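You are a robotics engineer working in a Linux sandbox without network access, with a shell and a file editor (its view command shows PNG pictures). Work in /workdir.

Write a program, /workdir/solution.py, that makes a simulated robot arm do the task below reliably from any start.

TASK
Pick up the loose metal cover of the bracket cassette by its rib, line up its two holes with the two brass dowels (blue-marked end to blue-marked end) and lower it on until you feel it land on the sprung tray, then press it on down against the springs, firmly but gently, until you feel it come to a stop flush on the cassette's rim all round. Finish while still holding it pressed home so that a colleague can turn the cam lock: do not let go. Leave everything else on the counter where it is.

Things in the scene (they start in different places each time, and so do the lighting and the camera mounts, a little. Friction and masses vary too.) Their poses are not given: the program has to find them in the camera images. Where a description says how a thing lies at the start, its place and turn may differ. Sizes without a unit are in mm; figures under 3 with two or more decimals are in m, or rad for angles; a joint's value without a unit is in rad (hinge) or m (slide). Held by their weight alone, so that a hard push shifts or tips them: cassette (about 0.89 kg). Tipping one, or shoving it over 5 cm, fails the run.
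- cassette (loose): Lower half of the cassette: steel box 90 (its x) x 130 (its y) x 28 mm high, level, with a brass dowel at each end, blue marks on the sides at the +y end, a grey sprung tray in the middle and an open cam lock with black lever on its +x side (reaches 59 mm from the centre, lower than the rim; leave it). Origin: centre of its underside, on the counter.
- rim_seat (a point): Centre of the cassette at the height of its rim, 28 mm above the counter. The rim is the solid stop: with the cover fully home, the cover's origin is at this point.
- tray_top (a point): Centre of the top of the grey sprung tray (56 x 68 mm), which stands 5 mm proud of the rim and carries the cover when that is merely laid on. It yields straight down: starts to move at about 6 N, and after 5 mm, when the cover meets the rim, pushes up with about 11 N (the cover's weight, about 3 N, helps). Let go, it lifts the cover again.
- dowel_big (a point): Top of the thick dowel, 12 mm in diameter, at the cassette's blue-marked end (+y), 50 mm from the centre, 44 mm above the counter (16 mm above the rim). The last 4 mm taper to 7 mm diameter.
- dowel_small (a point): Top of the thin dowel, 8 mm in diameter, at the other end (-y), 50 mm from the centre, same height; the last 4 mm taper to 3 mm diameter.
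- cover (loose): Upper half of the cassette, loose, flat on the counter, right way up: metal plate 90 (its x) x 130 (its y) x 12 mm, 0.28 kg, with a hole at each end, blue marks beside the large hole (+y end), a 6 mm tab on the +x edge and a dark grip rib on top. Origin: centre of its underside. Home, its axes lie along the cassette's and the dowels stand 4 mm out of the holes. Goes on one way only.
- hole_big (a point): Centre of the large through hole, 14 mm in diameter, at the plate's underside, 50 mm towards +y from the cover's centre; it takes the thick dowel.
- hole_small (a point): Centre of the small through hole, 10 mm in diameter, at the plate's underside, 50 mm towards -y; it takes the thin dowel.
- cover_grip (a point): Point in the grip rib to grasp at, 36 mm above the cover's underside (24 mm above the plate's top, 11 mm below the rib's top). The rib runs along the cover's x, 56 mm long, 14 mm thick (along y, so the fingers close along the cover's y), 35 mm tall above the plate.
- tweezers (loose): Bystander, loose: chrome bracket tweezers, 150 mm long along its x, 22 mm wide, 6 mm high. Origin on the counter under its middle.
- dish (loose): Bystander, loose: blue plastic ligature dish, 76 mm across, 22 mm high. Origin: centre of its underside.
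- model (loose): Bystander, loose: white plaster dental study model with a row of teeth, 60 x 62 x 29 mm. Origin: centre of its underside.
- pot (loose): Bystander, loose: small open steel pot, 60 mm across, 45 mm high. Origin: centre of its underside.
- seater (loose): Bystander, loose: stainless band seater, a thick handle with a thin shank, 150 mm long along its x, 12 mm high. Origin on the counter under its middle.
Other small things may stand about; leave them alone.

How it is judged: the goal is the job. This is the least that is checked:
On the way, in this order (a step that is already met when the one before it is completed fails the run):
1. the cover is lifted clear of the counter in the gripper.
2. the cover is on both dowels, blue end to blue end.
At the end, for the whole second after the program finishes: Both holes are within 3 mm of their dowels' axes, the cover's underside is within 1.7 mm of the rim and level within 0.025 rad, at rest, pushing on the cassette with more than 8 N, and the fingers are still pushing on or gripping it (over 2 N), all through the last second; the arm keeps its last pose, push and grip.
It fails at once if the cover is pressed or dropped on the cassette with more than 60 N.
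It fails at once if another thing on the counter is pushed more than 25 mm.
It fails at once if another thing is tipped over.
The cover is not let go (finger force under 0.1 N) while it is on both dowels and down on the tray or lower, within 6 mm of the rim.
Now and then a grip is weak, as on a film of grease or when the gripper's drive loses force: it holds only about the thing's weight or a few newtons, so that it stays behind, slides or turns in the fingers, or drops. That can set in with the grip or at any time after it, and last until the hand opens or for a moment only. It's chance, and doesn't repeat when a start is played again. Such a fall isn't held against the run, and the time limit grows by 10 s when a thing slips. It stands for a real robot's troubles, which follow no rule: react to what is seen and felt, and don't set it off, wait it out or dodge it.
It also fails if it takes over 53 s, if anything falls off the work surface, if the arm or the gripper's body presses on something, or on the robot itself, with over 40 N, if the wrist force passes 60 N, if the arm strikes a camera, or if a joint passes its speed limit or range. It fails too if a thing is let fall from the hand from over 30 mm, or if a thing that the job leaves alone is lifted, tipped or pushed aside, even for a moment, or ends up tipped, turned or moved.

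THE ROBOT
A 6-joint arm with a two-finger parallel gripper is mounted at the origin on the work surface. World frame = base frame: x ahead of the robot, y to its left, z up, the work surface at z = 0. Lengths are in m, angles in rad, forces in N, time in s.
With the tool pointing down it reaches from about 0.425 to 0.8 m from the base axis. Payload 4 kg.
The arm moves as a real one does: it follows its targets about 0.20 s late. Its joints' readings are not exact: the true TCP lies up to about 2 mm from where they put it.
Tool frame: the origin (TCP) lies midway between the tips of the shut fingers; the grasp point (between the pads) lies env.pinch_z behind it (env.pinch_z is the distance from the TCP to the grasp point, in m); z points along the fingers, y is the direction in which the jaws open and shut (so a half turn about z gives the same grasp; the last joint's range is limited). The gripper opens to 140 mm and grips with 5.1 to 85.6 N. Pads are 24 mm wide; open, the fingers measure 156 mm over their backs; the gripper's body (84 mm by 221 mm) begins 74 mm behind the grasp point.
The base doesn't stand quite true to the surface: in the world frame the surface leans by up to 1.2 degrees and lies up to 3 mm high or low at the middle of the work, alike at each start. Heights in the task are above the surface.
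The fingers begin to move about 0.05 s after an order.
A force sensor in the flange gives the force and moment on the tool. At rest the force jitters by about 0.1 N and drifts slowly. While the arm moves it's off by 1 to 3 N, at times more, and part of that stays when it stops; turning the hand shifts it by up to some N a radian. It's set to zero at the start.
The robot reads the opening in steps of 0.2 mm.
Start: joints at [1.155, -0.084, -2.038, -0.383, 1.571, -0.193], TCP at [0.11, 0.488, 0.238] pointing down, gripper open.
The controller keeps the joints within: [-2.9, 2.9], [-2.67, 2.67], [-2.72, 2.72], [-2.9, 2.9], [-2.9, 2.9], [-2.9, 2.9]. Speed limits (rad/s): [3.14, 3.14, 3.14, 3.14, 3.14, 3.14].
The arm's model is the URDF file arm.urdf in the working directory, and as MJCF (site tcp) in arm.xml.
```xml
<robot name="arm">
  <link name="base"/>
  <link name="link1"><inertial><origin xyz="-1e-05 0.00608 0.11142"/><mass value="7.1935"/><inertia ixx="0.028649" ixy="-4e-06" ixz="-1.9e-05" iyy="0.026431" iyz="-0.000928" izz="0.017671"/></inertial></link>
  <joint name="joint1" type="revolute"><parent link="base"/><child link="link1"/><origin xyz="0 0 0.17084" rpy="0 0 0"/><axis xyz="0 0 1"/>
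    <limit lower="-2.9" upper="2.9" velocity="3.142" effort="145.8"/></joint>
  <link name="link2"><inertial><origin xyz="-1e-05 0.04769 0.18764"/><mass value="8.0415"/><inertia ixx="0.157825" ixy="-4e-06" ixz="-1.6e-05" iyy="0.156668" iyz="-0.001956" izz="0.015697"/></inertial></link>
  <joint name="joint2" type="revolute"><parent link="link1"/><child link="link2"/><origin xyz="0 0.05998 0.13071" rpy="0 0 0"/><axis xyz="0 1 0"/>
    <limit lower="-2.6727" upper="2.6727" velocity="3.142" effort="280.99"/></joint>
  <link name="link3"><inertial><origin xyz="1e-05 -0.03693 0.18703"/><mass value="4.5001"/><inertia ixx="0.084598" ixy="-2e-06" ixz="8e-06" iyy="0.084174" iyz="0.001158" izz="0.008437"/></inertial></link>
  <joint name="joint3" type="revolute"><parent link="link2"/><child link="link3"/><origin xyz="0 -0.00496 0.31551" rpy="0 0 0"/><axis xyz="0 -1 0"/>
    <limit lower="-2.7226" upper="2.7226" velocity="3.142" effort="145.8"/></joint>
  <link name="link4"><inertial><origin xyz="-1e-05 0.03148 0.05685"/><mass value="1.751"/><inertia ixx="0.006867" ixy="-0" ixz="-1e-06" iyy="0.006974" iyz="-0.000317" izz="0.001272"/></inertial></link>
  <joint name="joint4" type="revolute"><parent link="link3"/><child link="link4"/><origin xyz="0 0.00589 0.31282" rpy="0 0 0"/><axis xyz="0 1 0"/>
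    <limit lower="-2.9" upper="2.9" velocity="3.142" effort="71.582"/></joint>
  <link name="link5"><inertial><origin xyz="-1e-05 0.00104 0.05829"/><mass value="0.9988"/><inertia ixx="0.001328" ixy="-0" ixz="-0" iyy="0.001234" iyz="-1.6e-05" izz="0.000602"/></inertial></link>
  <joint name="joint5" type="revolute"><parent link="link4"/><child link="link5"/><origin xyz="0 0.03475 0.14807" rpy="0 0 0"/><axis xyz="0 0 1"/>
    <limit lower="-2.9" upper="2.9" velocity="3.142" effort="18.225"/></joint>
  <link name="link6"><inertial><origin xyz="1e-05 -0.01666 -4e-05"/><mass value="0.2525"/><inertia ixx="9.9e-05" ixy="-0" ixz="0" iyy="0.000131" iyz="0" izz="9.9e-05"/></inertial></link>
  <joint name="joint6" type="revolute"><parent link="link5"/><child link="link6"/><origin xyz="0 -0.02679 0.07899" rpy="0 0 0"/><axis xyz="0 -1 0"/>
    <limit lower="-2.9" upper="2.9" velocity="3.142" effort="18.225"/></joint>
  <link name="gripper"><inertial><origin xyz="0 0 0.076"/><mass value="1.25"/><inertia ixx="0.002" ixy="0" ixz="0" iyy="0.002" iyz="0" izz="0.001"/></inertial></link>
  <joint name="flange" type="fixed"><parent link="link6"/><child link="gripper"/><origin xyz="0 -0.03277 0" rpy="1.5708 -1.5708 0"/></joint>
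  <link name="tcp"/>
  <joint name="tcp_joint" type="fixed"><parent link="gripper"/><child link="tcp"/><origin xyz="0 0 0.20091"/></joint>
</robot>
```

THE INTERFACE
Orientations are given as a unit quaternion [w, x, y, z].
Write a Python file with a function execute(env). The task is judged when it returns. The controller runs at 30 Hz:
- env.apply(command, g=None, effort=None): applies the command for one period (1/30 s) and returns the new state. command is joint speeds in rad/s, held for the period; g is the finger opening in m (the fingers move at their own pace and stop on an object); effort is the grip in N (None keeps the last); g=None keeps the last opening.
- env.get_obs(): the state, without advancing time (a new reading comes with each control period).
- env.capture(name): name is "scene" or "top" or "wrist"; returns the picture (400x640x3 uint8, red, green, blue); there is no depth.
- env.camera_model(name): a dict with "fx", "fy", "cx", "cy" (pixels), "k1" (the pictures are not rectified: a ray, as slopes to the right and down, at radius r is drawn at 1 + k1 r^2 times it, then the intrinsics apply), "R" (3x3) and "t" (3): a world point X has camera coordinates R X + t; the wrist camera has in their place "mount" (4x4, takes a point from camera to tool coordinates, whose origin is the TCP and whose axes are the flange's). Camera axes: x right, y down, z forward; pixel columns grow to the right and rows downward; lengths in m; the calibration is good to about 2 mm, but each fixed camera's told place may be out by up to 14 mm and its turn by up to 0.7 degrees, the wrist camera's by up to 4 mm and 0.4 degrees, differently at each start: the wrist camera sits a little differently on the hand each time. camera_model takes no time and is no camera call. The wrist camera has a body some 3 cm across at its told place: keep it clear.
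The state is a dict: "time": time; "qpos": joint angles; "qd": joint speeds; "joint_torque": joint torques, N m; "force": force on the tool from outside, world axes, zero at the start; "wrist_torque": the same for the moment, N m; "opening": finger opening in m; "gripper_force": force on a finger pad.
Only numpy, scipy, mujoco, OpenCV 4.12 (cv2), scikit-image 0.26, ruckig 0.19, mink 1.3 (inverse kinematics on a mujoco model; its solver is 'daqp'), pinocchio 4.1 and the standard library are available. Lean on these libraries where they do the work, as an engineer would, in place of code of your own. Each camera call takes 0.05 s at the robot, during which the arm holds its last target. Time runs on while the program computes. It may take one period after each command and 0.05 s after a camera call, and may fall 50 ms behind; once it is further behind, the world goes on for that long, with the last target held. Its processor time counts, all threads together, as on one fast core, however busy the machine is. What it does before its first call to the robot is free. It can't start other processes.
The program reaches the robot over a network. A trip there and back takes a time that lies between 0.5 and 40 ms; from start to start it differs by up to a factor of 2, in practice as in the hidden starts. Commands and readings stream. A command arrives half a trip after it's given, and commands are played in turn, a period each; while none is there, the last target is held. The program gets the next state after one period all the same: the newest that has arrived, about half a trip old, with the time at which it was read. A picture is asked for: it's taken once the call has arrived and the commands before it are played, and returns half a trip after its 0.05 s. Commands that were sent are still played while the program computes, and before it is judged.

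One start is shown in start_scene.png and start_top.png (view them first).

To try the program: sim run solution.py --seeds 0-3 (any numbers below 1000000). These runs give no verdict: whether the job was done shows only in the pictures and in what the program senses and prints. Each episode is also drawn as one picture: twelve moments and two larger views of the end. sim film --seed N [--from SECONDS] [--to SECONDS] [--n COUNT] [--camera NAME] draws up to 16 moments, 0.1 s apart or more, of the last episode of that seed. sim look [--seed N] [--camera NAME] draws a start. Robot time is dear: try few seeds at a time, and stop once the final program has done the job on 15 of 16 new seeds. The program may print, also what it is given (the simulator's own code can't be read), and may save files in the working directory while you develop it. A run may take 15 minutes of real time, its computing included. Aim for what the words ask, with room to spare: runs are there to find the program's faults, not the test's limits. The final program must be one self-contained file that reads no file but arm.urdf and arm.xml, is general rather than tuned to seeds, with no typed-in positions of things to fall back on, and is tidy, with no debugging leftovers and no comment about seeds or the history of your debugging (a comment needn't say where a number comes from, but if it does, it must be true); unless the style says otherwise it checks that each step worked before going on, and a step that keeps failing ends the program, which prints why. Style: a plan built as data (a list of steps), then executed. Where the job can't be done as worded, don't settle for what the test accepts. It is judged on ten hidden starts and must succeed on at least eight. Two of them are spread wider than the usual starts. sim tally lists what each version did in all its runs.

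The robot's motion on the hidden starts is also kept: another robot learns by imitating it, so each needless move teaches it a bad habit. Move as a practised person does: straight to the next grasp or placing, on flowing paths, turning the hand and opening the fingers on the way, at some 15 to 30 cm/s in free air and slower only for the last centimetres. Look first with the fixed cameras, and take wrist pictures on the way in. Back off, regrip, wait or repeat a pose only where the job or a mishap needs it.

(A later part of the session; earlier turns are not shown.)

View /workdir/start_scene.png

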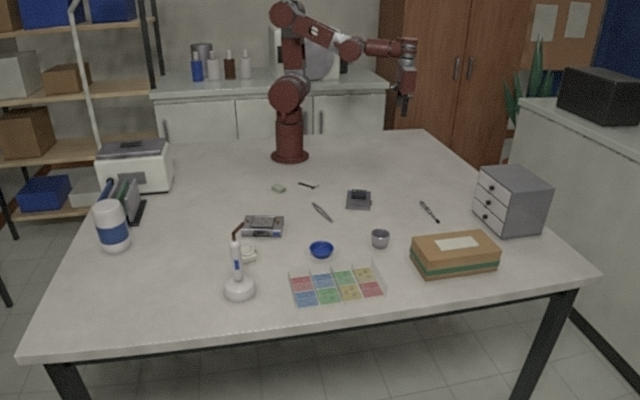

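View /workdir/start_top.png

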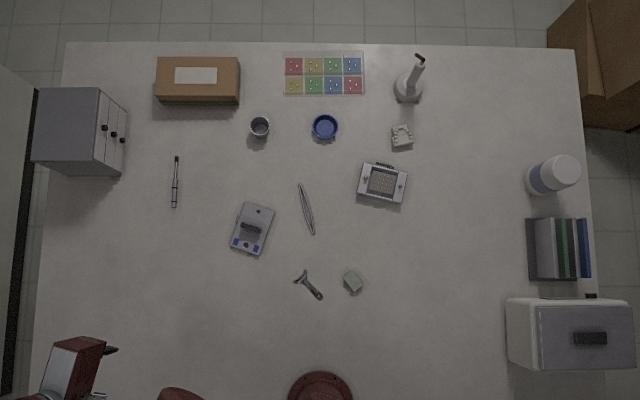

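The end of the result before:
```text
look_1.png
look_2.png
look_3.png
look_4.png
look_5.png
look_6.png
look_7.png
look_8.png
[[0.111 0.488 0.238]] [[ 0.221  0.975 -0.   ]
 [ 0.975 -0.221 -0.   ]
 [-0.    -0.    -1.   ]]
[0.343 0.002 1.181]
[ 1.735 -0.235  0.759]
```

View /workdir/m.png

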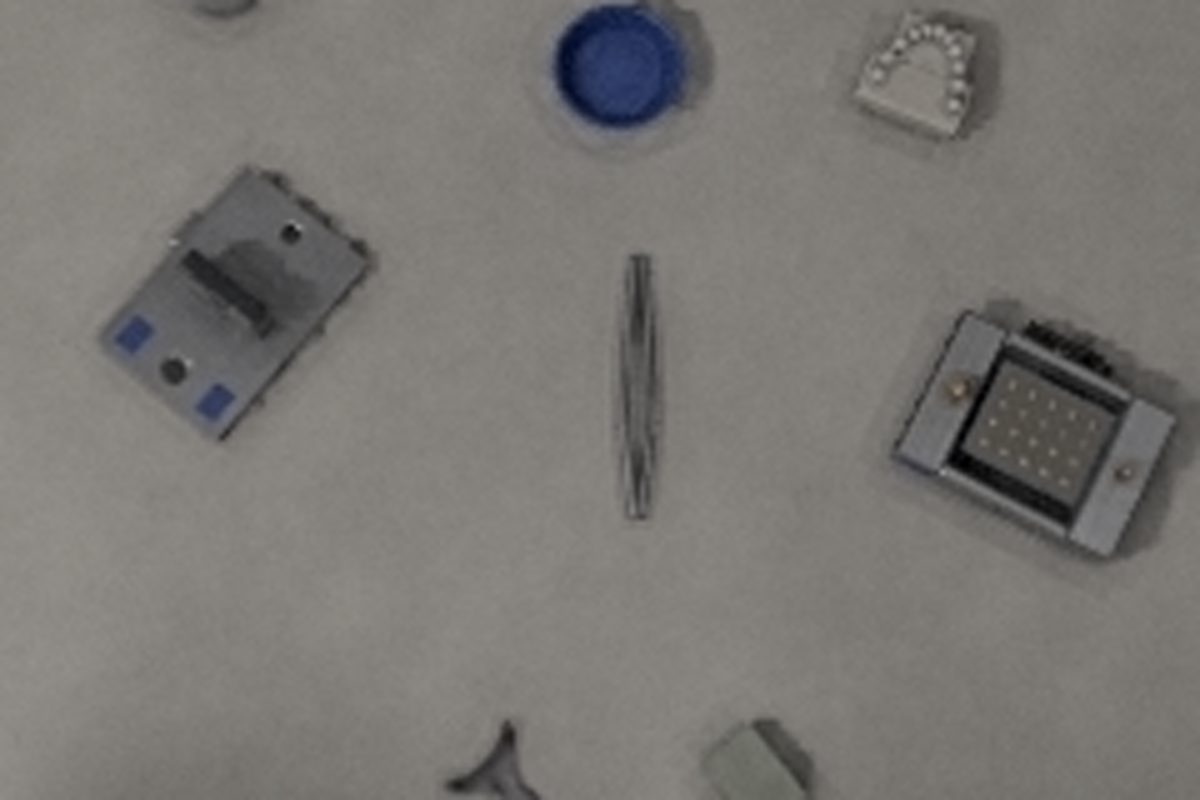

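```bash
cd /workdir; cat > p1.py <<'E'
import numpy as np, cv2, pickle, time, mujoco
from scipy.spatial.transform import Rotation as Ro
m=mujoco.MjModel.from_xml_path('arm.xml');d=mujoco.MjData(m)
def fk(q):
    d.qpos[:]=q;mujoco.mj_kinematics(m,d);mujoco.mj_comPos(m,d);return d.site_xpos[0].copy(),d.site_xmat[0].reshape(3,3).copy()
def Rz(a): return Ro.from_euler('z',a).as_matrix()@np.diag([1,-1,-1])
def ik(q,p,R):
    q=q.copy();J=np.zeros((6,6))
    for i in range(4):
        a,B=fk(q);mujoco.mj_jacSite(m,d,J[:3],J[3:],0)
        q+=np.linalg.solve(J,np.r_[p-a,Ro.from_matrix(R@B.T).as_rotvec()])
    return q
def back(c,u,v,z):
    x=np.array([(u-c['cx'])/c['fx'],(v-c['cy'])/c['fy']]);r=x.copy()
    for i in range(9): r=x/(1+c['k1']*r@r)
    o=-c['R'].T@c['t'];w=c['R'].T@np.r_[r,1];return o+w*(z-o[2])/w[2]
def execute(env):
    np.set_printoptions(precision=4,suppress=True)
    c=env.camera_model('top');L=[];P=[]
    hb=back(c,200+174/5-.4,130+371/5-.4,.012);hs=back(c,200+290/5-.4,130+233/5-.4,.012)
    db=back(c,200+959/5-.4,130+390/5-.4,.04);ds=back(c,200+1125/5-.4,130+472/5-.4,.04)
    cv=(hb+hs)/2;ca=(db+ds)/2
    yv=np.arctan2(*(hb-hs)[1::-1])-np.pi/2;ya=np.arctan2(*(db-ds)[1::-1])-np.pi/2
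    print(cv,yv,ca,ya)
    S={'q':env.get_obs()['qpos'].copy()};p,R=fk(S['q']);S['x']=np.r_[p,np.arctan2(R[1,0],R[0,0])]
    def snap(tag):
        a=env.get_obs();im=env.capture('wrist');P.append((tag,a,env.get_obs(),im));cv2.imwrite(f'd/p1_{len(P)}.png',im[...,::-1])
    def go(x,T,g=None,e=None,wait=15,at=()):
        x=np.array(x);n=int(T*30)
        for i in range(n+wait):
            s=min(1,(i+1)/n);s=s**3*(10-15*s+6*s*s);y=S['x']+s*(x-S['x'])
            q=ik(S['q'],y[:3],Rz(y[3]));o=env.apply((q-S['q'])*30,g,e);S['q']=q;L.append((q,o))
            if i in at: snap('mov')
        S['x']=x
    go([*ca[:2]-.05*np.array([np.cos(ya),np.sin(ya)]),.1,ya],2.5,.06);snap('cas')
    go([*cv[:2],.16,yv],1.6,at=(30,));snap('cov')
    go([*cv[:2],.08,yv],.8,at=(15,));snap('cov')
    go([*cv[:2],.0245,yv],.8);snap('cov')
    go([*cv[:2],.0245,yv],.5,0.,40);snap('grip')
    go([*cv[:2],.1,yv],.8);snap('lift')
    go([*ca[:2]-.08*np.array([np.cos(ya),np.sin(ya)]),.095,ya],1.8,at=(30,40,50));snap('cas')
    go([*ca[:2],.085,ya],.8);snap('cas')
    pickle.dump((L,P,env.camera_model('wrist')),open('d/p1.pkl','wb'))
E
sim run p1.py --seeds 0; python -c "
import cv2,numpy as np,glob
n=len(glob.glob('d/p1_*.png'));print(n)
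im=[cv2.imread(f'd/p1_{i}.png') for i in range(1,n+1)];im+=[im[0]*0]*2
cv2.imwrite('m.png',np.vstack([np.hstack(im[i:i+3]) for i in range(0,n,3)]))"
```

View /workdir/m.png

```text
seed 0: ran (15.98 s)
  peaks (forces smoothed over 0.04 s; joint_speed as a share of its limit): {'wrist_N': 5.35, 'joint_speed': 0.57}
  printed:
    [0.6036 0.199  0.012 ] 0.8869681334235282 [ 0.5194 -0.2458  0.04  ] -0.4848537223058911
seed 0 drawn, picture: /workdir/pics/film_2_0.png
1 run
13
```

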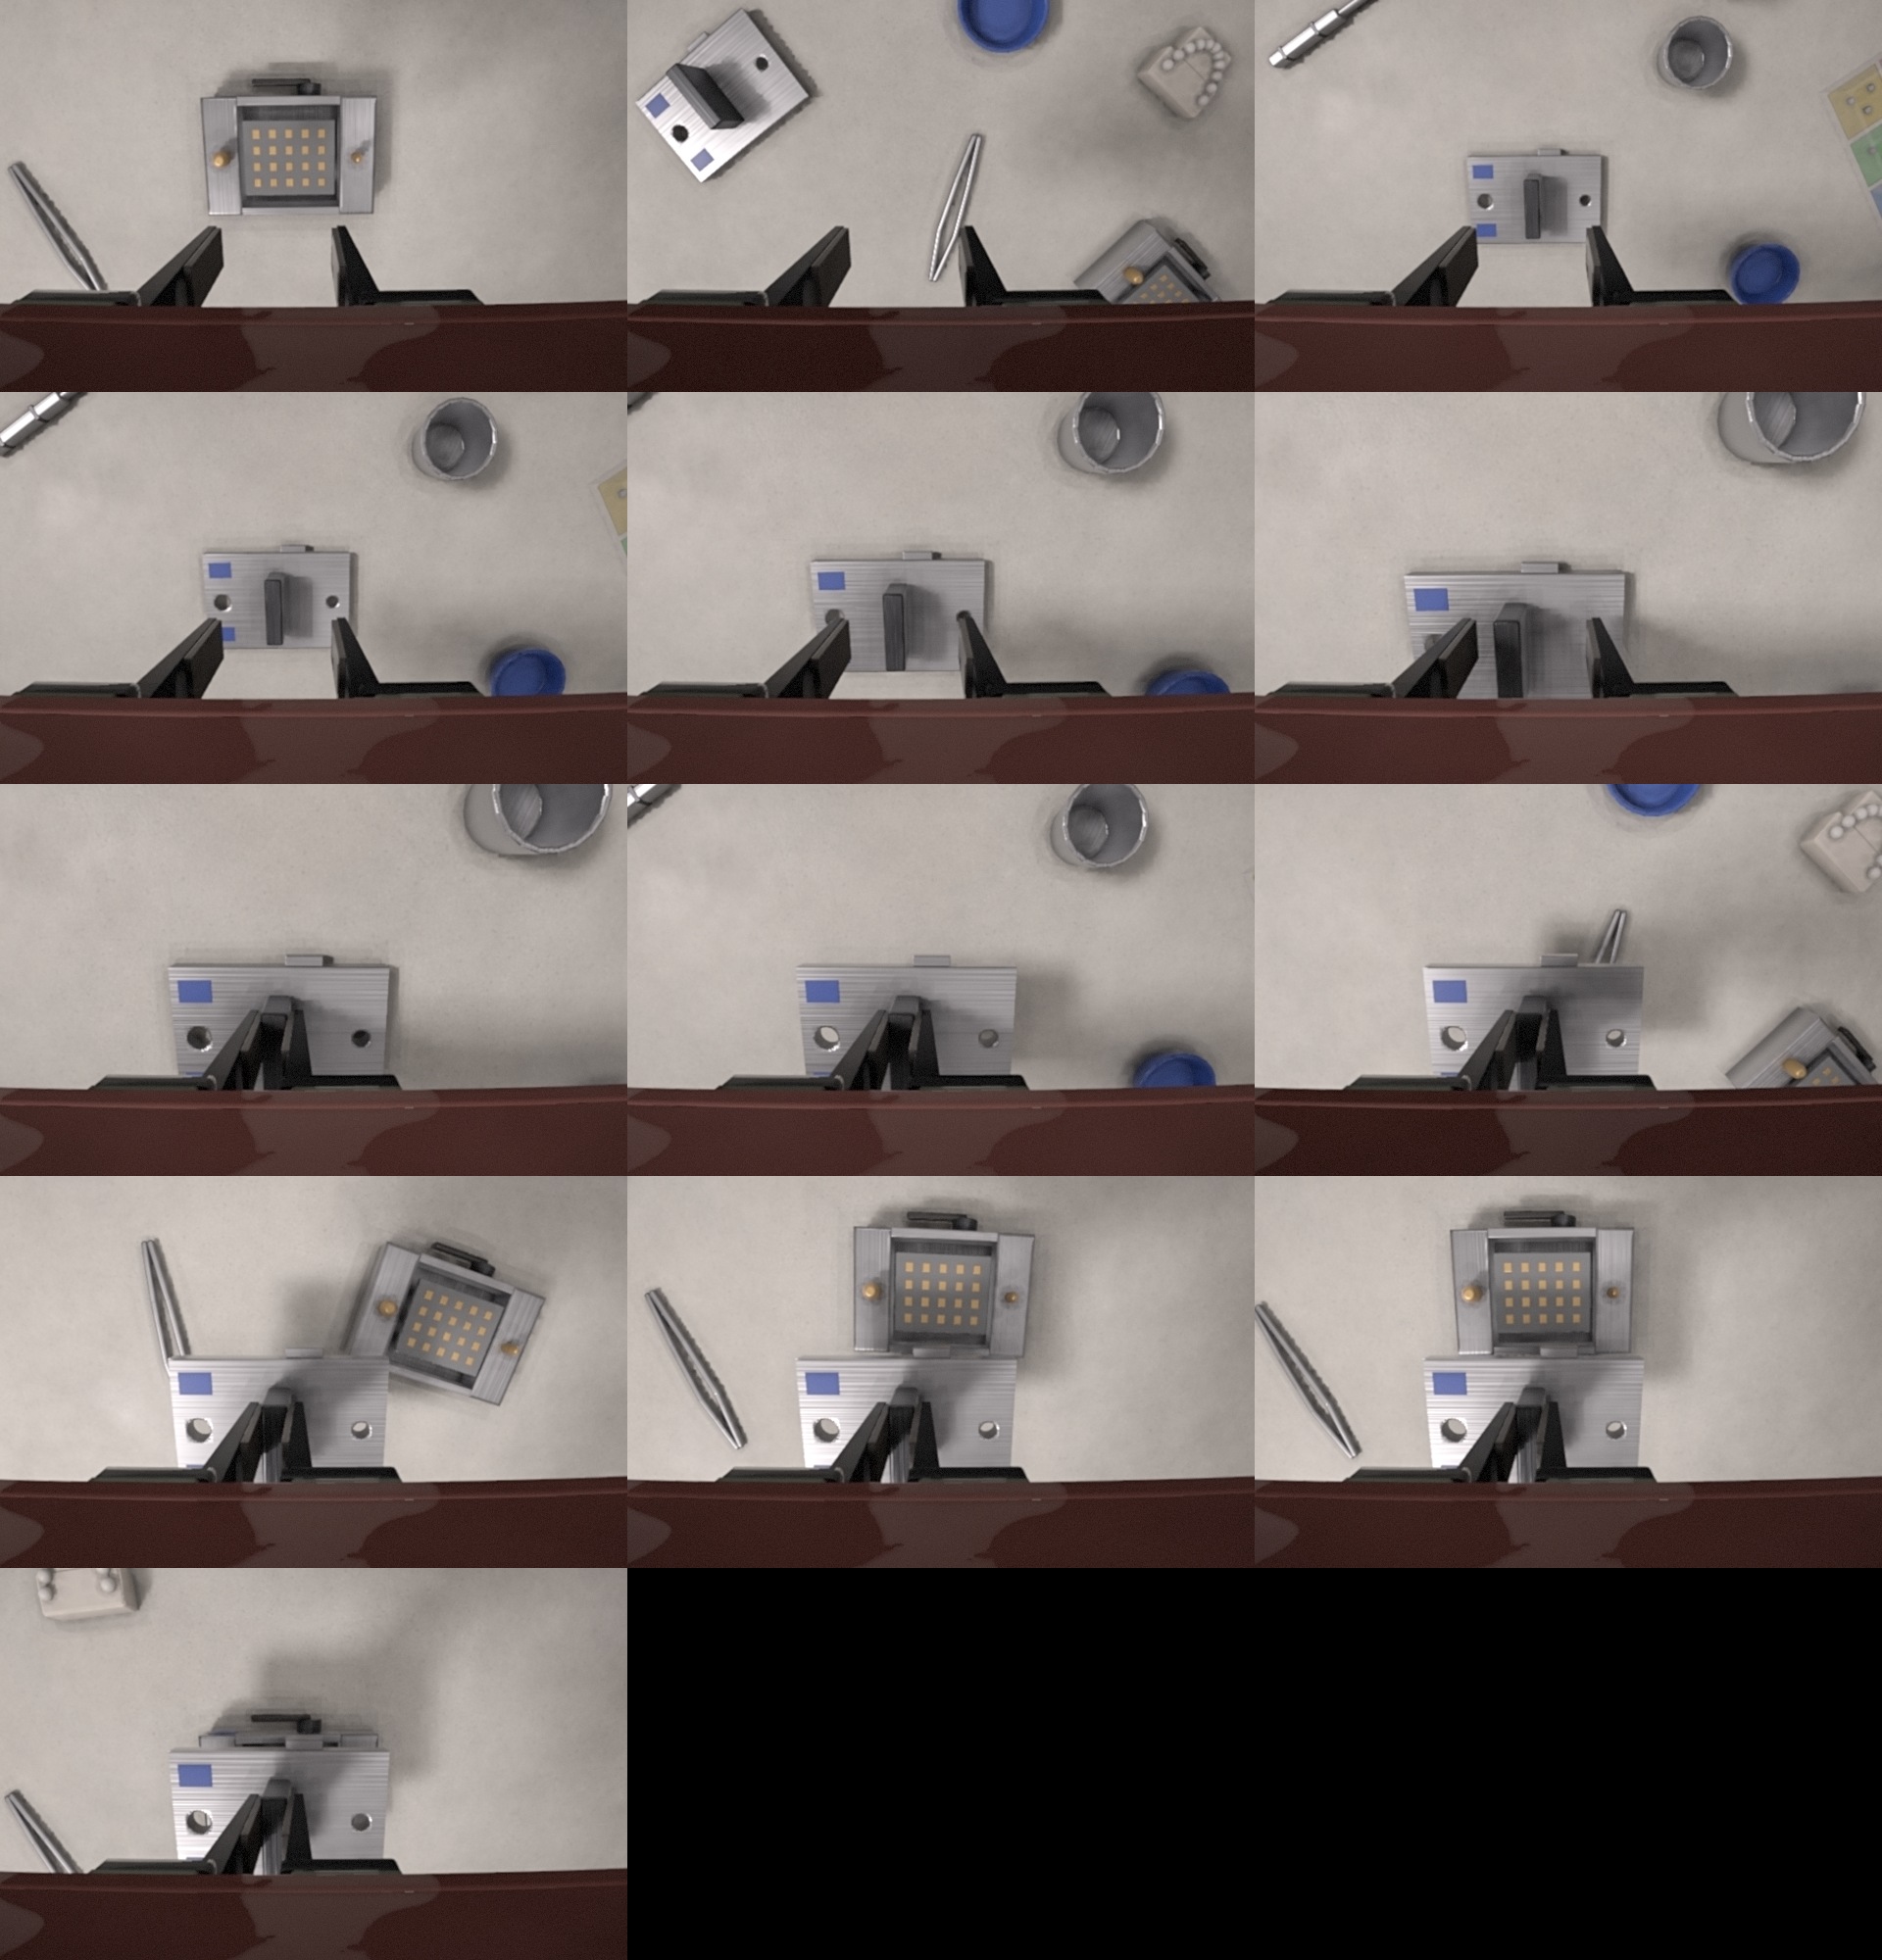

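```bash
cd /workdir; python -c "
import cv2,numpy as np,pickle
np.set_printoptions(precision=4,suppress=True,linewidth=200)
def c(i,x,y): return cv2.resize(cv2.imread(f'd/p1_{i}.png')[y:y+160,x:x+240],None,fx=4,fy=4,interpolation=cv2.INTER_CUBIC)
cv2.imwrite('m.png',np.vstack([np.hstack([c(1,175,65),c(12,180,30)]),np.hstack([c(4,165,130),c(12,165,160)]),np.hstack([c(7,165,160),c(8,165,160)])]))
from p1 import fk
L,P,cm=pickle.load(open('d/p1.pkl','rb'))
for i,(q,o) in enumerate(L):
  if i%4==0: print(i,round(o['time'],3),fk(q)[0]*1e3//.1/10,(fk(o['qpos'])[0]-fk(q)[0])*1e3//.1/10,o['force'].round(1),o['wrist_torque'].round(2),round(o['opening'],4),round(o['gripper_force'],1))
for t,a,b,im in P: print(t,a['time'],b['time'])
"
```

View /workdir/m.png

```text
0 0.025 [108.4 483.  230.5] [0. 0. 0.] [ 0.3 -0.1  0.1] [-0.   -0.01  0.01] 0.1404 0.0
4 0.158 [109.4 481.1 230.1] [-0.6  2.5  1.2] [-0.5 -0.  -0.8] [-0.04  0.01  0.01] 0.1284 0.0
8 0.292 [113.7 472.9 228.6] [-3.8 11.8  6.4] [-0.1 -0.5 -0.3] [-0.02  0.03  0.01] 0.0999 0.0
12 0.425 [122.9 455.2 225.3] [-9.8 25.1 10.4] [-1.   0.7  0.5] [ 0.01  0.04 -0.  ] 0.0703 0.0
16 0.558 [137.9 426.2 220. ] [-17.6  41.6  14.2] [-0.8  1.8 -0.6] [ 0.03  0.05 -0.01] 0.0607 0.0
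20 0.692 [158.9 385.9 212.5] [-26.2  59.3  17.9] [-0.9  1.4  0.1] [0.03 0.05 0.  ] 0.0601 0.0
24 0.825 [185.4 334.9 203.1] [-34.   76.9  22.1] [-0.1  0.2  0.5] [ 0.03  0.01 -0.01] 0.0599 0.0
28 0.958 [216.5 275.1 192. ] [-40.7  91.9  25.6] [ 0.7 -0.8 -0.4] [ 0.01 -0.03 -0.01] 0.0599 0.0
32 1.092 [250.9 208.8 179.7] [-45.3 103.7  28.5] [ 2.7 -0.6  0.3] [-0.05 -0.06 -0.02] 0.0599 0.0
36 1.225 [287.2 139.1 166.8] [-47.6 111.6  30.2] [ 4.6 -1.8  0.1] [-0.1  -0.1  -0.02] 0.0599 0.0
40 1.358 [323.7  68.9 153.9] [-47.5 115.   30.3] [ 5.1 -0.3 -1.5] [-0.14 -0.13 -0.04] 0.0599 0.0
44 1.492 [358.7   1.4 141.4] [-44.9 113.2  30.4] [ 7.1 -3.7  0.6] [-0.2  -0.2  -0.06] 0.0599 0.0
48 1.625 [390.8 -60.2 130. ] [-42.  105.7  29.2] [ 7.1 -5.   1.2] [-0.26 -0.2  -0.08] 0.0599 0.0
52 1.758 [ 418.5 -113.6  120.1] [-37.7  93.4  27.8] [ 6.9 -7.4 -1.2] [-0.34 -0.23 -0.09] 0.0599 0.0
56 1.892 [ 440.9 -156.7  112.1] [-31.7  77.3  24.8] [ 8.9 -9.5  0.4] [-0.41 -0.25 -0.11] 0.0599 0.0
60 2.025 [ 457.5 -188.5  106.2] [-24.2  58.7  20.7] [  8.3 -10.6  -1. ] [-0.47 -0.25 -0.11] 0.0599 0.0
64 2.158 [ 468.1 -209.   102.5] [-16.   39.6  16.3] [  6.3 -11.7  -0.8] [-0.5  -0.25 -0.13] 0.0599 0.0
68 2.292 [ 473.5 -219.3  100.5] [-8.  22.  12.3] [  7.2 -11.9   0. ] [-0.52 -0.23 -0.13] 0.0599 0.0
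72 2.425 [ 475.1 -222.4  100. ] [-1.4  8.   9.2] [  6.5 -12.6  -0.7] [-0.52 -0.22 -0.13] 0.0599 0.0
76 2.558 [ 475.1 -222.5   99.9] [3.  0.1 7.9] [  6.4 -12.5   0.3] [-0.48 -0.2  -0.13] 0.0599 0.0
80 2.692 [ 475.1 -222.5  100. ] [ 4.7 -2.5  7.7] [  6.  -12.2  -0.3] [-0.47 -0.18 -0.13] 0.0599 0.0
84 2.825 [ 475.1 -222.5  100. ] [ 5.3 -3.3  7.7] [  6.  -12.2  -0.1] [-0.46 -0.18 -0.12] 0.0599 0.0
88 2.958 [ 475.1 -222.5   99.9] [ 5.4 -3.6  7.5] [  6.2 -12.   -0.1] [-0.45 -0.19 -0.13] 0.0599 0.0
92 3.175 [ 475.4 -221.6  100.1] [ 5.1 -4.7  7.2] [  6.3 -12.2  -0.4] [-0.45 -0.19 -0.13] 0.0599 0.0
96 3.308 [ 478.3 -212.2  101.4] [  2.2 -14.1   5.8] [  6.3 -12.8  -0.4] [-0.49 -0.18 -0.13] 0.0599 0.0
100 3.442 [ 485.8 -187.6  104.9] [ -3.5 -33.5   2.8] [  5.6 -13.3   0.3] [-0.55 -0.15 -0.13] 0.0599 0.0
104 3.575 [ 498.2 -146.7  110.8] [-10.5 -57.1  -0.4] [  6.1 -13.5  -0.6] [-0.55 -0.14 -0.13] 0.0599 0.0
108 3.708 [515.  -91.8 118.6] [-16.9 -80.   -3.6] [  6.3 -13.7  -0. ] [-0.54 -0.19 -0.13] 0.0599 0.0
112 3.842 [534.3 -28.2 127.6] [-22.  -96.7  -6.8] [  7.4 -10.4   0.1] [-0.46 -0.16 -0.11] 0.0599 0.0
116 3.975 [554.2  37.1 136.9] [ -23.5 -104.5   -7.5] [ 6.3 -9.  -0.7] [-0.36 -0.19 -0.09] 0.0599 0.0
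120 4.108 [572.5  97.1 145.4] [ -21.7 -101.2   -6.1] [ 7.8 -6.9  0.8] [-0.26 -0.2  -0.07] 0.0599 0.0
124 4.325 [587.3 145.5 152.3] [-12.7 -64.4  -1.2] [ 4.4 -4.8  0.1] [-0.23 -0.12 -0.05] 0.0599 0.0
128 4.458 [597.3 178.4 157. ] [-11.8 -57.8  -1. ] [ 6.1 -1.9 -0.8] [-0.09 -0.15 -0.04] 0.0599 0.0
132 4.592 [602.3 194.9 159.4] [ -5.9 -37.1   2.1] [ 5.3 -1.5 -1. ] [-0.03 -0.14 -0.02] 0.0599 0.0
136 4.725 [603.6 198.9 159.9] [ -0.5 -15.5   4.7] [ 4.3 -0.9 -0.2] [-0.01 -0.12 -0.  ] 0.0599 0.0
140 4.858 [603.6 198.9 160. ] [ 2.8 -3.6  6.4] [ 3.9 -1.6 -0.5] [-0.04 -0.1  -0.01] 0.0599 0.0
144 4.992 [603.6 198.9 159.9] [ 4.5 -0.8  7.6] [ 3.8 -1.9 -0.1] [-0.09 -0.09 -0.01] 0.0599 0.0
148 5.125 [603.6 198.9 160. ] [ 5.2 -0.1  8.1] [ 2.9 -1.9 -0.4] [-0.1  -0.09 -0.02] 0.0599 0.0
152 5.258 [603.6 198.9 159.9] [5.5 0.3 8.3] [ 3.3 -2.1  0.1] [-0.11 -0.08 -0.02] 0.0599 0.0
156 5.475 [603.6 198.9 157.1] [ 5.5  0.7 11.2] [ 3.2 -1.9 -0. ] [-0.1  -0.09 -0.02] 0.0599 0.0
160 5.608 [603.6 198.9 143.2] [ 6.   1.  24.3] [ 3.3 -1.4  0.6] [-0.09 -0.07 -0.02] 0.0599 0.0
164 5.742 [603.6 198.9 119.9] [ 6.8  1.2 39.6] [ 3.9 -1.8  2. ] [-0.08 -0.09 -0.01] 0.0599 0.0
168 5.875 [603.6 198.9  96.7] [ 6.4  1.1 43.7] [ 3.9 -2.4  0.8] [-0.09 -0.1  -0.02] 0.0599 0.0
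172 6.092 [603.6 198.9  82.8] [ 5.   0.8 25.5] [ 3.4 -1.3 -1.5] [-0.1  -0.05 -0.03] 0.0599 0.0
176 6.225 [603.6 198.9  79.9] [ 6.9  1.1 18.7] [ 3.1 -2.7  0.1] [-0.12 -0.12 -0.02] 0.0599 0.0
180 6.358 [603.6 198.9  80. ] [ 5.9  1.  10.4] [ 3.5 -1.7 -0.7] [-0.09 -0.08 -0.02] 0.0599 0.0
184 6.492 [603.6 198.9  80. ] [6.8 1.2 9.5] [ 3.4 -1.5  0.1] [-0.08 -0.08 -0.02] 0.0599 0.0
188 6.625 [603.6 198.9  79.9] [6.7 1.1 8.9] [ 3.1 -1.6  0.3] [-0.1  -0.09 -0.02] 0.0599 0.0
192 6.842 [603.6 198.9  79.9] [6.5 1.1 8.4] [ 3.3 -1.2 -0.1] [-0.09 -0.08 -0.02] 0.0599 0.0
196 6.975 [603.6 198.9  76.4] [ 6.5  1.1 11.8] [ 3.2 -1.2  0.2] [-0.08 -0.08 -0.02] 0.0599 0.0
200 7.108 [603.6 198.9  64.7] [ 7.   1.2 22. ] [ 3.1 -1.   0.8] [-0.08 -0.08 -0.03] 0.0599 0.0
204 7.242 [603.6 198.9  47.9] [ 7.1  1.3 31. ] [ 4.1 -1.2 -0.1] [-0.09 -0.1  -0.03] 0.0599 0.0
208 7.375 [603.6 198.9  32.9] [ 6.7  1.2 31.4] [ 4.1 -1.4  0.2] [-0.09 -0.09 -0.02] 0.0599 0.0
212 7.508 [603.6 198.9  25.3] [ 6.3  1.  23.2] [ 3.3 -0.9 -0.6] [-0.07 -0.1  -0.03] 0.0599 0.0
216 7.642 [603.6 198.9  24.4] [ 6.1  1.  13. ] [ 3.5 -1.5 -0.8] [-0.08 -0.1  -0.02] 0.0599 0.0
220 7.775 [603.6 198.9  24.5] [6.4 1.1 9.1] [ 3.7 -1.1 -0.3] [-0.08 -0.1  -0.03] 0.0599 0.0
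224 7.908 [603.6 198.9  24.5] [6.8 1.1 8.4] [ 3.7 -1.4  0.1] [-0.09 -0.1  -0.03] 0.0599 0.0
228 8.042 [603.6 198.9  24.5] [7.  1.2 8.2] [ 3.6 -1.3  0.1] [-0.09 -0.1  -0.02] 0.0599 0.0
232 8.258 [603.6 198.9  24.4] [7.  1.2 7.9] [ 4.  -1.5  0.3] [-0.09 -0.09 -0.02] 0.0599 0.0
236 8.392 [603.6 198.9  24.5] [7.  1.2 7.8] [ 3.4 -1.8  0.4] [-0.08 -0.09 -0.02] 0.0411 0.0
240 8.525 [603.6 198.9  24.5] [6.9 1.1 7.7] [ 5.2 -1.6 -1.2] [-0.15 -0.57  0.36] 0.0137 40.2
244 8.658 [603.6 198.9  24.4] [6.8 1.3 7.7] [ 3.3 -1.8 -0.5] [-0.04 -0.04 -0.01] 0.0139 39.9
248 8.792 [603.6 198.9  24.4] [6.9 1.2 7.7] [ 3.9 -1.5 -0.6] [ 0.02 -0.12 -0.03] 0.0139 39.9
252 8.925 [603.6 198.9  24.5] [6.9 1.2 7.7] [ 3.7 -1.5 -0.3] [ 0.03 -0.09 -0.03] 0.0139 39.9
256 9.058 [603.6 198.9  24.5] [6.9 1.2 7.7] [ 3.5 -1.3 -0.5] [ 0.04 -0.09 -0.01] 0.0139 39.9
260 9.192 [603.6 198.9  24.4] [6.9 1.2 7.7] [ 3.4 -1.6 -0.3] [ 0.04 -0.09 -0.02] 0.0139 39.9
264 9.408 [603.6 198.9  27.1] [6.9 1.2 5. ] [ 3.5 -1.4 -0.4] [ 0.04 -0.09 -0.03] 0.0139 39.9
268 9.542 [603.6 198.9  40.3] [ 6.2  1.  -8.1] [ 3.7 -1.6 -3.7] [-0.06 -0.12 -0.02] 0.0139 39.9
272 9.675 [603.6 198.9  62.2] [  5.6   0.9 -22.3] [ 3.9 -2.4 -3.5] [-0.08 -0.1  -0.02] 0.0139 39.9
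276 9.808 [603.6 198.9  84.1] [  6.2   1.  -26. ] [ 3.5 -1.9 -3.3] [-0.08 -0.12 -0.02] 0.0139 39.9
280 9.942 [603.6 198.9  97.3] [  6.7   1.1 -17.7] [ 3.4 -0.9 -3.6] [-0.09 -0.11 -0.01] 0.0139 39.9
284 10.075 [603.6 198.9 100. ] [ 7.2  1.3 -2.4] [ 3.5 -0.7 -2.2] [-0.05 -0.11 -0.03] 0.0139 39.9
288 10.208 [603.6 198.9 100. ] [6.6 1.1 5.3] [ 3.2 -1.5 -2.8] [-0.07 -0.11 -0.02] 0.0139 39.9
292 10.342 [603.6 198.9 100. ] [5.6 0.9 6.2] [ 3.5 -1.9 -3.2] [-0.08 -0.1  -0.02] 0.0139 39.9
296 10.475 [603.6 198.9 100. ] [5.8 1.  7.1] [ 3.8 -1.5 -2.9] [-0.06 -0.12 -0.02] 0.0139 39.9
300 10.692 [603.6 198.9  99.9] [6.  1.  7.8] [ 3.7 -1.4 -2.8] [-0.07 -0.11 -0.03] 0.0139 39.9
304 10.825 [602.5 196.1  99.9] [7.2 3.8 8. ] [ 3.5 -1.7 -2.9] [-0.05 -0.1  -0.02] 0.0139 39.9
308 10.958 [598.1 184.5  99.8] [11.3 14.4  8.7] [ 4.5 -0.8 -3.2] [ 0.02 -0.15 -0.03] 0.0139 39.9
312 11.092 [589.  160.6  99.5] [17.3 30.7  8.6] [ 4.3 -1.4 -3.1] [ 0.05 -0.16 -0.02] 0.0139 39.9
316 11.225 [575.2 124.3  99. ] [24.8 49.3  8.8] [ 4.8 -0.3 -2.7] [ 0.06 -0.18 -0.02] 0.0139 39.9
320 11.358 [557.3  77.3  98.5] [32.4 66.6  9.4] [ 4.9 -2.3 -2.7] [ 0.02 -0.2  -0.03] 0.0139 39.9
324 11.492 [536.8  23.4  97.8] [38.5 79.3  9.8] [ 5.5 -1.6 -5.5] [-0.02 -0.22 -0.04] 0.0139 39.9
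328 11.625 [515.4 -33.   97.1] [42.1 85.4 10.2] [ 5.7 -5.2 -1.8] [-0.12 -0.23 -0.04] 0.0139 39.9
332 11.842 [494.8 -86.9  96.4] [30.5 52.   9.9] [  4.9 -13.4  -2.5] [-0.9  -0.07 -0.1 ] 0.0139 39.9
336 11.975 [ 477.  -133.9   95.9] [34.8 66.  10.2] [ 8.1 -8.  -3.2] [-0.17 -0.27 -0.09] 0.0139 39.9
340 12.108 [ 463.1 -170.3   95.4] [32.3 59.1 10. ] [ 7.4 -9.6 -2.7] [-0.34 -0.23 -0.11] 0.0139 39.9
344 12.325 [ 454.1 -194.1   95.1] [20.1 29.   9.7] [ 6.6 -9.3 -2.6] [-0.31 -0.24 -0.11] 0.0139 39.9
348 12.458 [ 449.6 -205.8   95. ] [16.  19.5  9.5] [  5.3 -11.4  -2.3] [-0.49 -0.18 -0.13] 0.0139 39.9
352 12.675 [ 448.6 -208.5   95. ] [7.7 1.3 8.2] [  5.5 -12.9  -3.4] [-0.53 -0.16 -0.12] 0.0139 39.9
356 12.808 [ 448.6 -208.6   95. ] [ 6.2 -2.1  7.5] [  6.5 -11.6  -2.9] [-0.48 -0.21 -0.13] 0.0139 39.9
360 12.942 [ 448.6 -208.6   94.9] [ 5.8 -3.1  7.2] [  6.3 -12.4  -2.8] [-0.47 -0.21 -0.14] 0.0139 39.9
364 13.075 [ 448.6 -208.6   94.9] [ 5.7 -3.5  7.1] [  6.7 -12.2  -2.9] [-0.46 -0.22 -0.13] 0.0139 39.9
368 13.208 [ 448.6 -208.6   95. ] [ 5.6 -3.8  7.1] [  6.5 -12.3  -2.6] [-0.46 -0.22 -0.13] 0.0139 39.9
372 13.425 [ 451.1 -209.9   94.6] [ 3.  -2.6  7.4] [  6.1 -12.2  -2.6] [-0.46 -0.2  -0.13] 0.0139 39.9
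376 13.558 [ 463.4 -216.4   92.9] [-7.9  2.9  9.1] [  5.2 -11.8  -3. ] [-0.4  -0.12 -0.12] 0.0139 39.9
380 13.692 [ 484.  -227.2   90. ] [-20.6   9.2  11.2] [  5.5 -11.1  -2.5] [-0.4  -0.12 -0.13] 0.0139 39.9
384 13.825 [ 504.5 -238.    87. ] [-25.6  11.8  11.8] [  4.6 -12.2  -3.1] [-0.43 -0.15 -0.13] 0.0139 39.9
388 13.958 [ 516.8 -244.5   85.3] [-18.9   8.1  10.7] [  4.7 -12.6  -1.6] [-0.48 -0.23 -0.13] 0.0139 39.9
392 14.092 [ 519.4 -245.8   85. ] [-6.   1.2  8.3] [  6.  -12.5  -2.3] [-0.52 -0.3  -0.13] 0.0139 39.9
396 14.225 [ 519.4 -245.8   84.9] [ 1.5 -2.6  6.9] [  6.3 -12.   -3. ] [-0.51 -0.24 -0.12] 0.0139 39.9
400 14.358 [ 519.4 -245.8   85. ] [ 4.1 -3.4  7.2] [  6.  -12.4  -3. ] [-0.47 -0.22 -0.13] 0.0139 39.9
404 14.492 [ 519.4 -245.8   84.9] [ 5.  -3.7  7.6] [  6.2 -12.4  -2.8] [-0.47 -0.21 -0.13] 0.0139 39.9
cas 2.9917 3.075
mov 4.1083 4.1917
cov 5.2583 5.3417
mov 5.875 5.9583
cov 6.725 6.8083
cov 8.1083 8.1917
grip 9.1917 9.275
lift 10.575 10.6583
mov 11.6917 11.775
mov 12.1083 12.1917
mov 12.525 12.6083
cas 13.2083 13.2917
cas 14.5917 14.675
```

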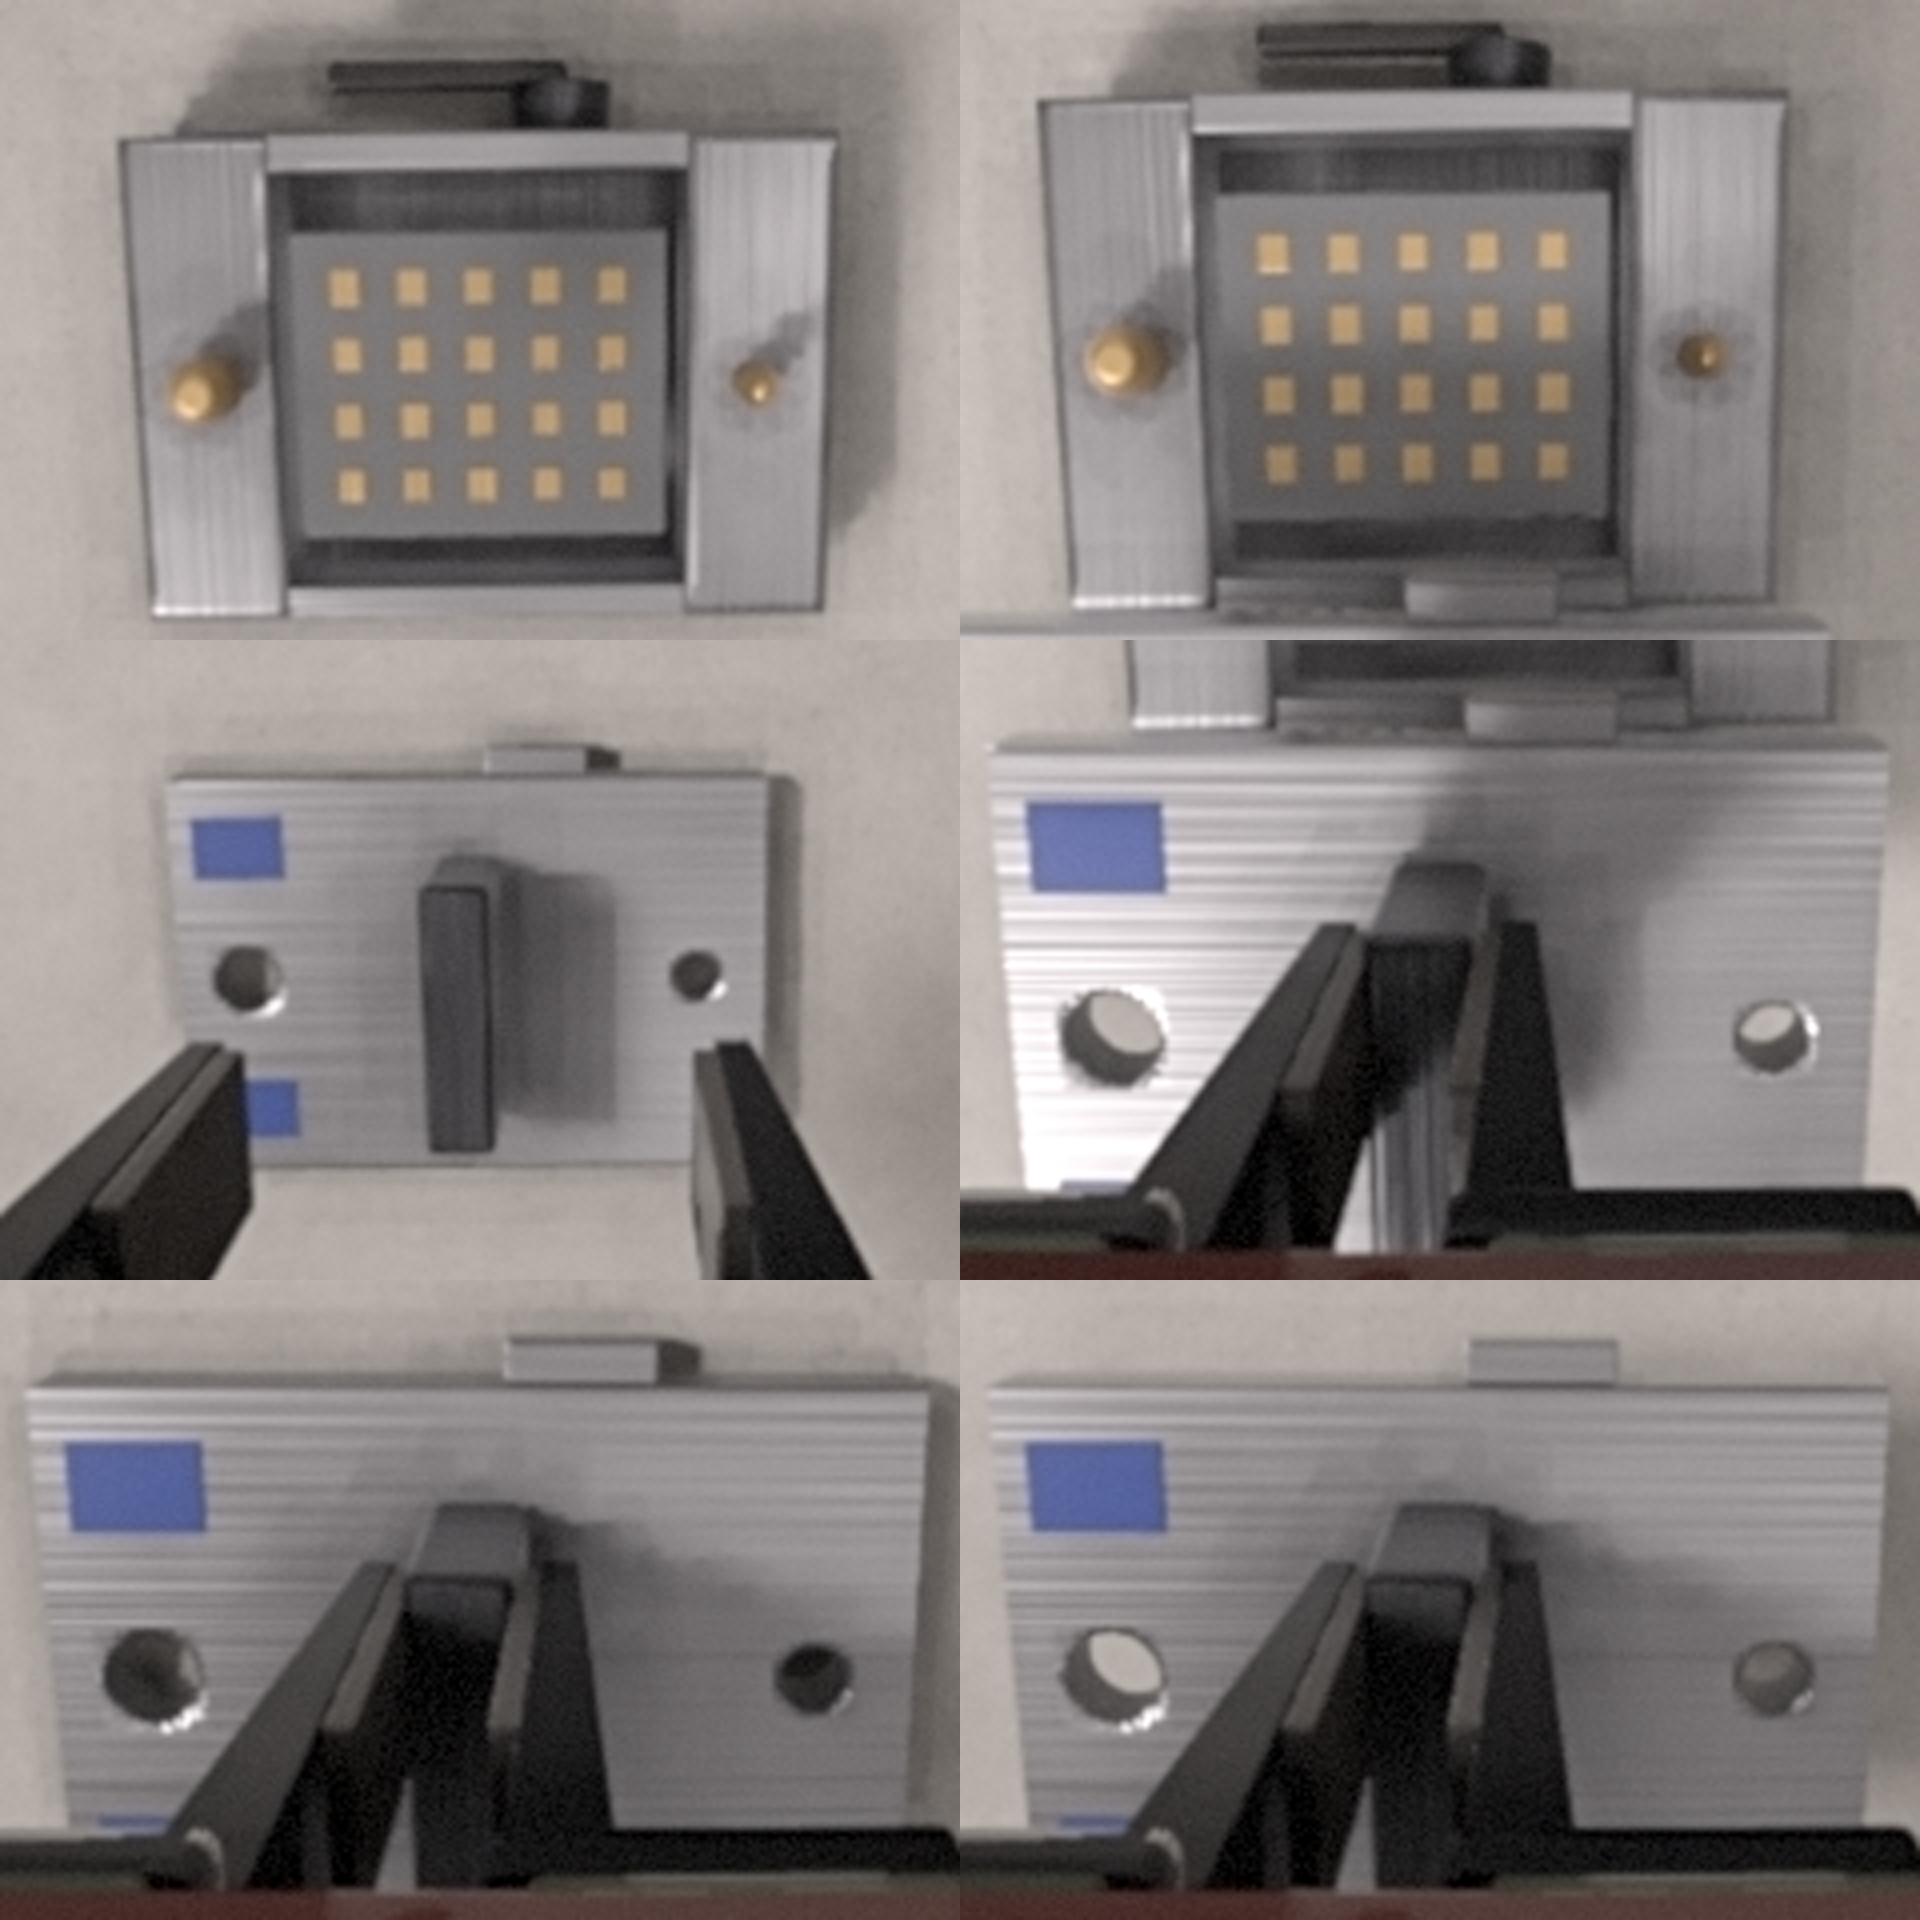

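```bash
cd /workdir; cat > an1.py <<'E'
import cv2,numpy as np,pickle
from scipy.optimize import least_squares
from scipy.signal import lsim
np.set_printoptions(precision=2,suppress=True,linewidth=200)
L,P,cm=pickle.load(open('d/p1.pkl','rb'))
t=np.array([o['time'] for q,o in L]);Q=np.array([q for q,o in L]);M=np.array([o['qpos'] for q,o in L])
for i in [0,1,2,3,4,6,8,89,154,192,232,262,302,370,406]: print(i,(M[i]-Q[i])*1e3)
print(M[250:262].std(0)*1e3)
tt=np.arange(0,t[-1]+.5,.002)
for j in range(6):
  def mod(p):
    tk=np.ravel(np.c_[t-1/30+1e-3,t]);qk=np.ravel(np.c_[np.r_[Q[0,j],Q[:-1,j]],Q[:,j]])
    u=np.interp(tt,tk,qk)-Q[0,j]
    y=lsim(([1],[p[1]*p[2],p[1]+p[2],1]),u,tt)[1]
    return (np.interp(t-p[0],tt,y)+Q[0,j]+p[3]-M[:,j])[30:]
  r=least_squares(mod,[.05,.1,.05,0]);print(j,r.x*1e3,r.fun.std()*1e3)
E
python an1.py
```

```text
0 [-0.01 10.12 23.53 31.71 -0.    0.06]
1 [ 0.16 10.49 23.7  31.85 -0.   -0.04]
2 [ 0.72 11.26 24.05 31.21  0.03 -0.26]
3 [ 1.58 11.59 23.41 27.1  -0.06 -0.71]
4 [ 3.26 11.85 23.   21.38 -0.1  -1.37]
6 [ 9.09 14.92 27.12 11.97  0.1  -3.8 ]
8 [17.16 23.3  37.5   7.2   0.07 -6.95]
89 [ 0.52 -5.31  8.59 -4.83  0.05 -0.1 ]
154 [-0.48 -5.44  9.29 -3.44  0.08  0.08]
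192 [ 0.11 -5.03  9.39 -4.38  0.01  0.07]
232 [ 0.08 -4.86  9.14 -4.51 -0.04  0.04]
262 [ 0.1  -3.48  9.24 -5.45  0.18 -0.25]
302 [ 1.02 -3.2  10.83 -3.85 -0.1  -1.2 ]
370 [ 0.16 -5.8   7.8  -4.73  0.06 -0.1 ]
406 [-0.08 -5.32  8.08 -4.91  0.03  0.02]
[0.01 0.01 0.01 0.02 0.03 0.01]
0 [74.78 97.9  41.48  0.06] 0.6555363922342726
1 [95.18 99.17 21.06 -5.18] 1.647590896662711
2 [ 87.49 111.35  17.     8.87] 0.8567012035211036
3 [ 59.3  110.03  46.41  -4.57] 0.43999743512351713
4 [20.23 28.08  0.53  0.  ] 0.39757400087068107
5 [48.37 99.56 66.51  0.08] 0.2537502687888562
scipy/optimize/_lsq/trf.py:527: RuntimeWarning: overflow encountered in dot
  cost_new = 0.5 * np.dot(f_new, f_new)
scipy/signal/_ltisys.py:1970: RuntimeWarning: overflow encountered in matmul
  xout[i] = xout[i-1] @ Ad + U[i-1] @ Bd0 + U[i] @ Bd1
scipy/signal/_ltisys.py:1972: RuntimeWarning: overflow encountered in matmul
  yout = squeeze(xout @ C.T) + squeeze(U @ D.T)
scipy/signal/_ltisys.py:1972: RuntimeWarning: invalid value encountered in matmul
  yout = squeeze(xout @ C.T) + squeeze(U @ D.T)
```

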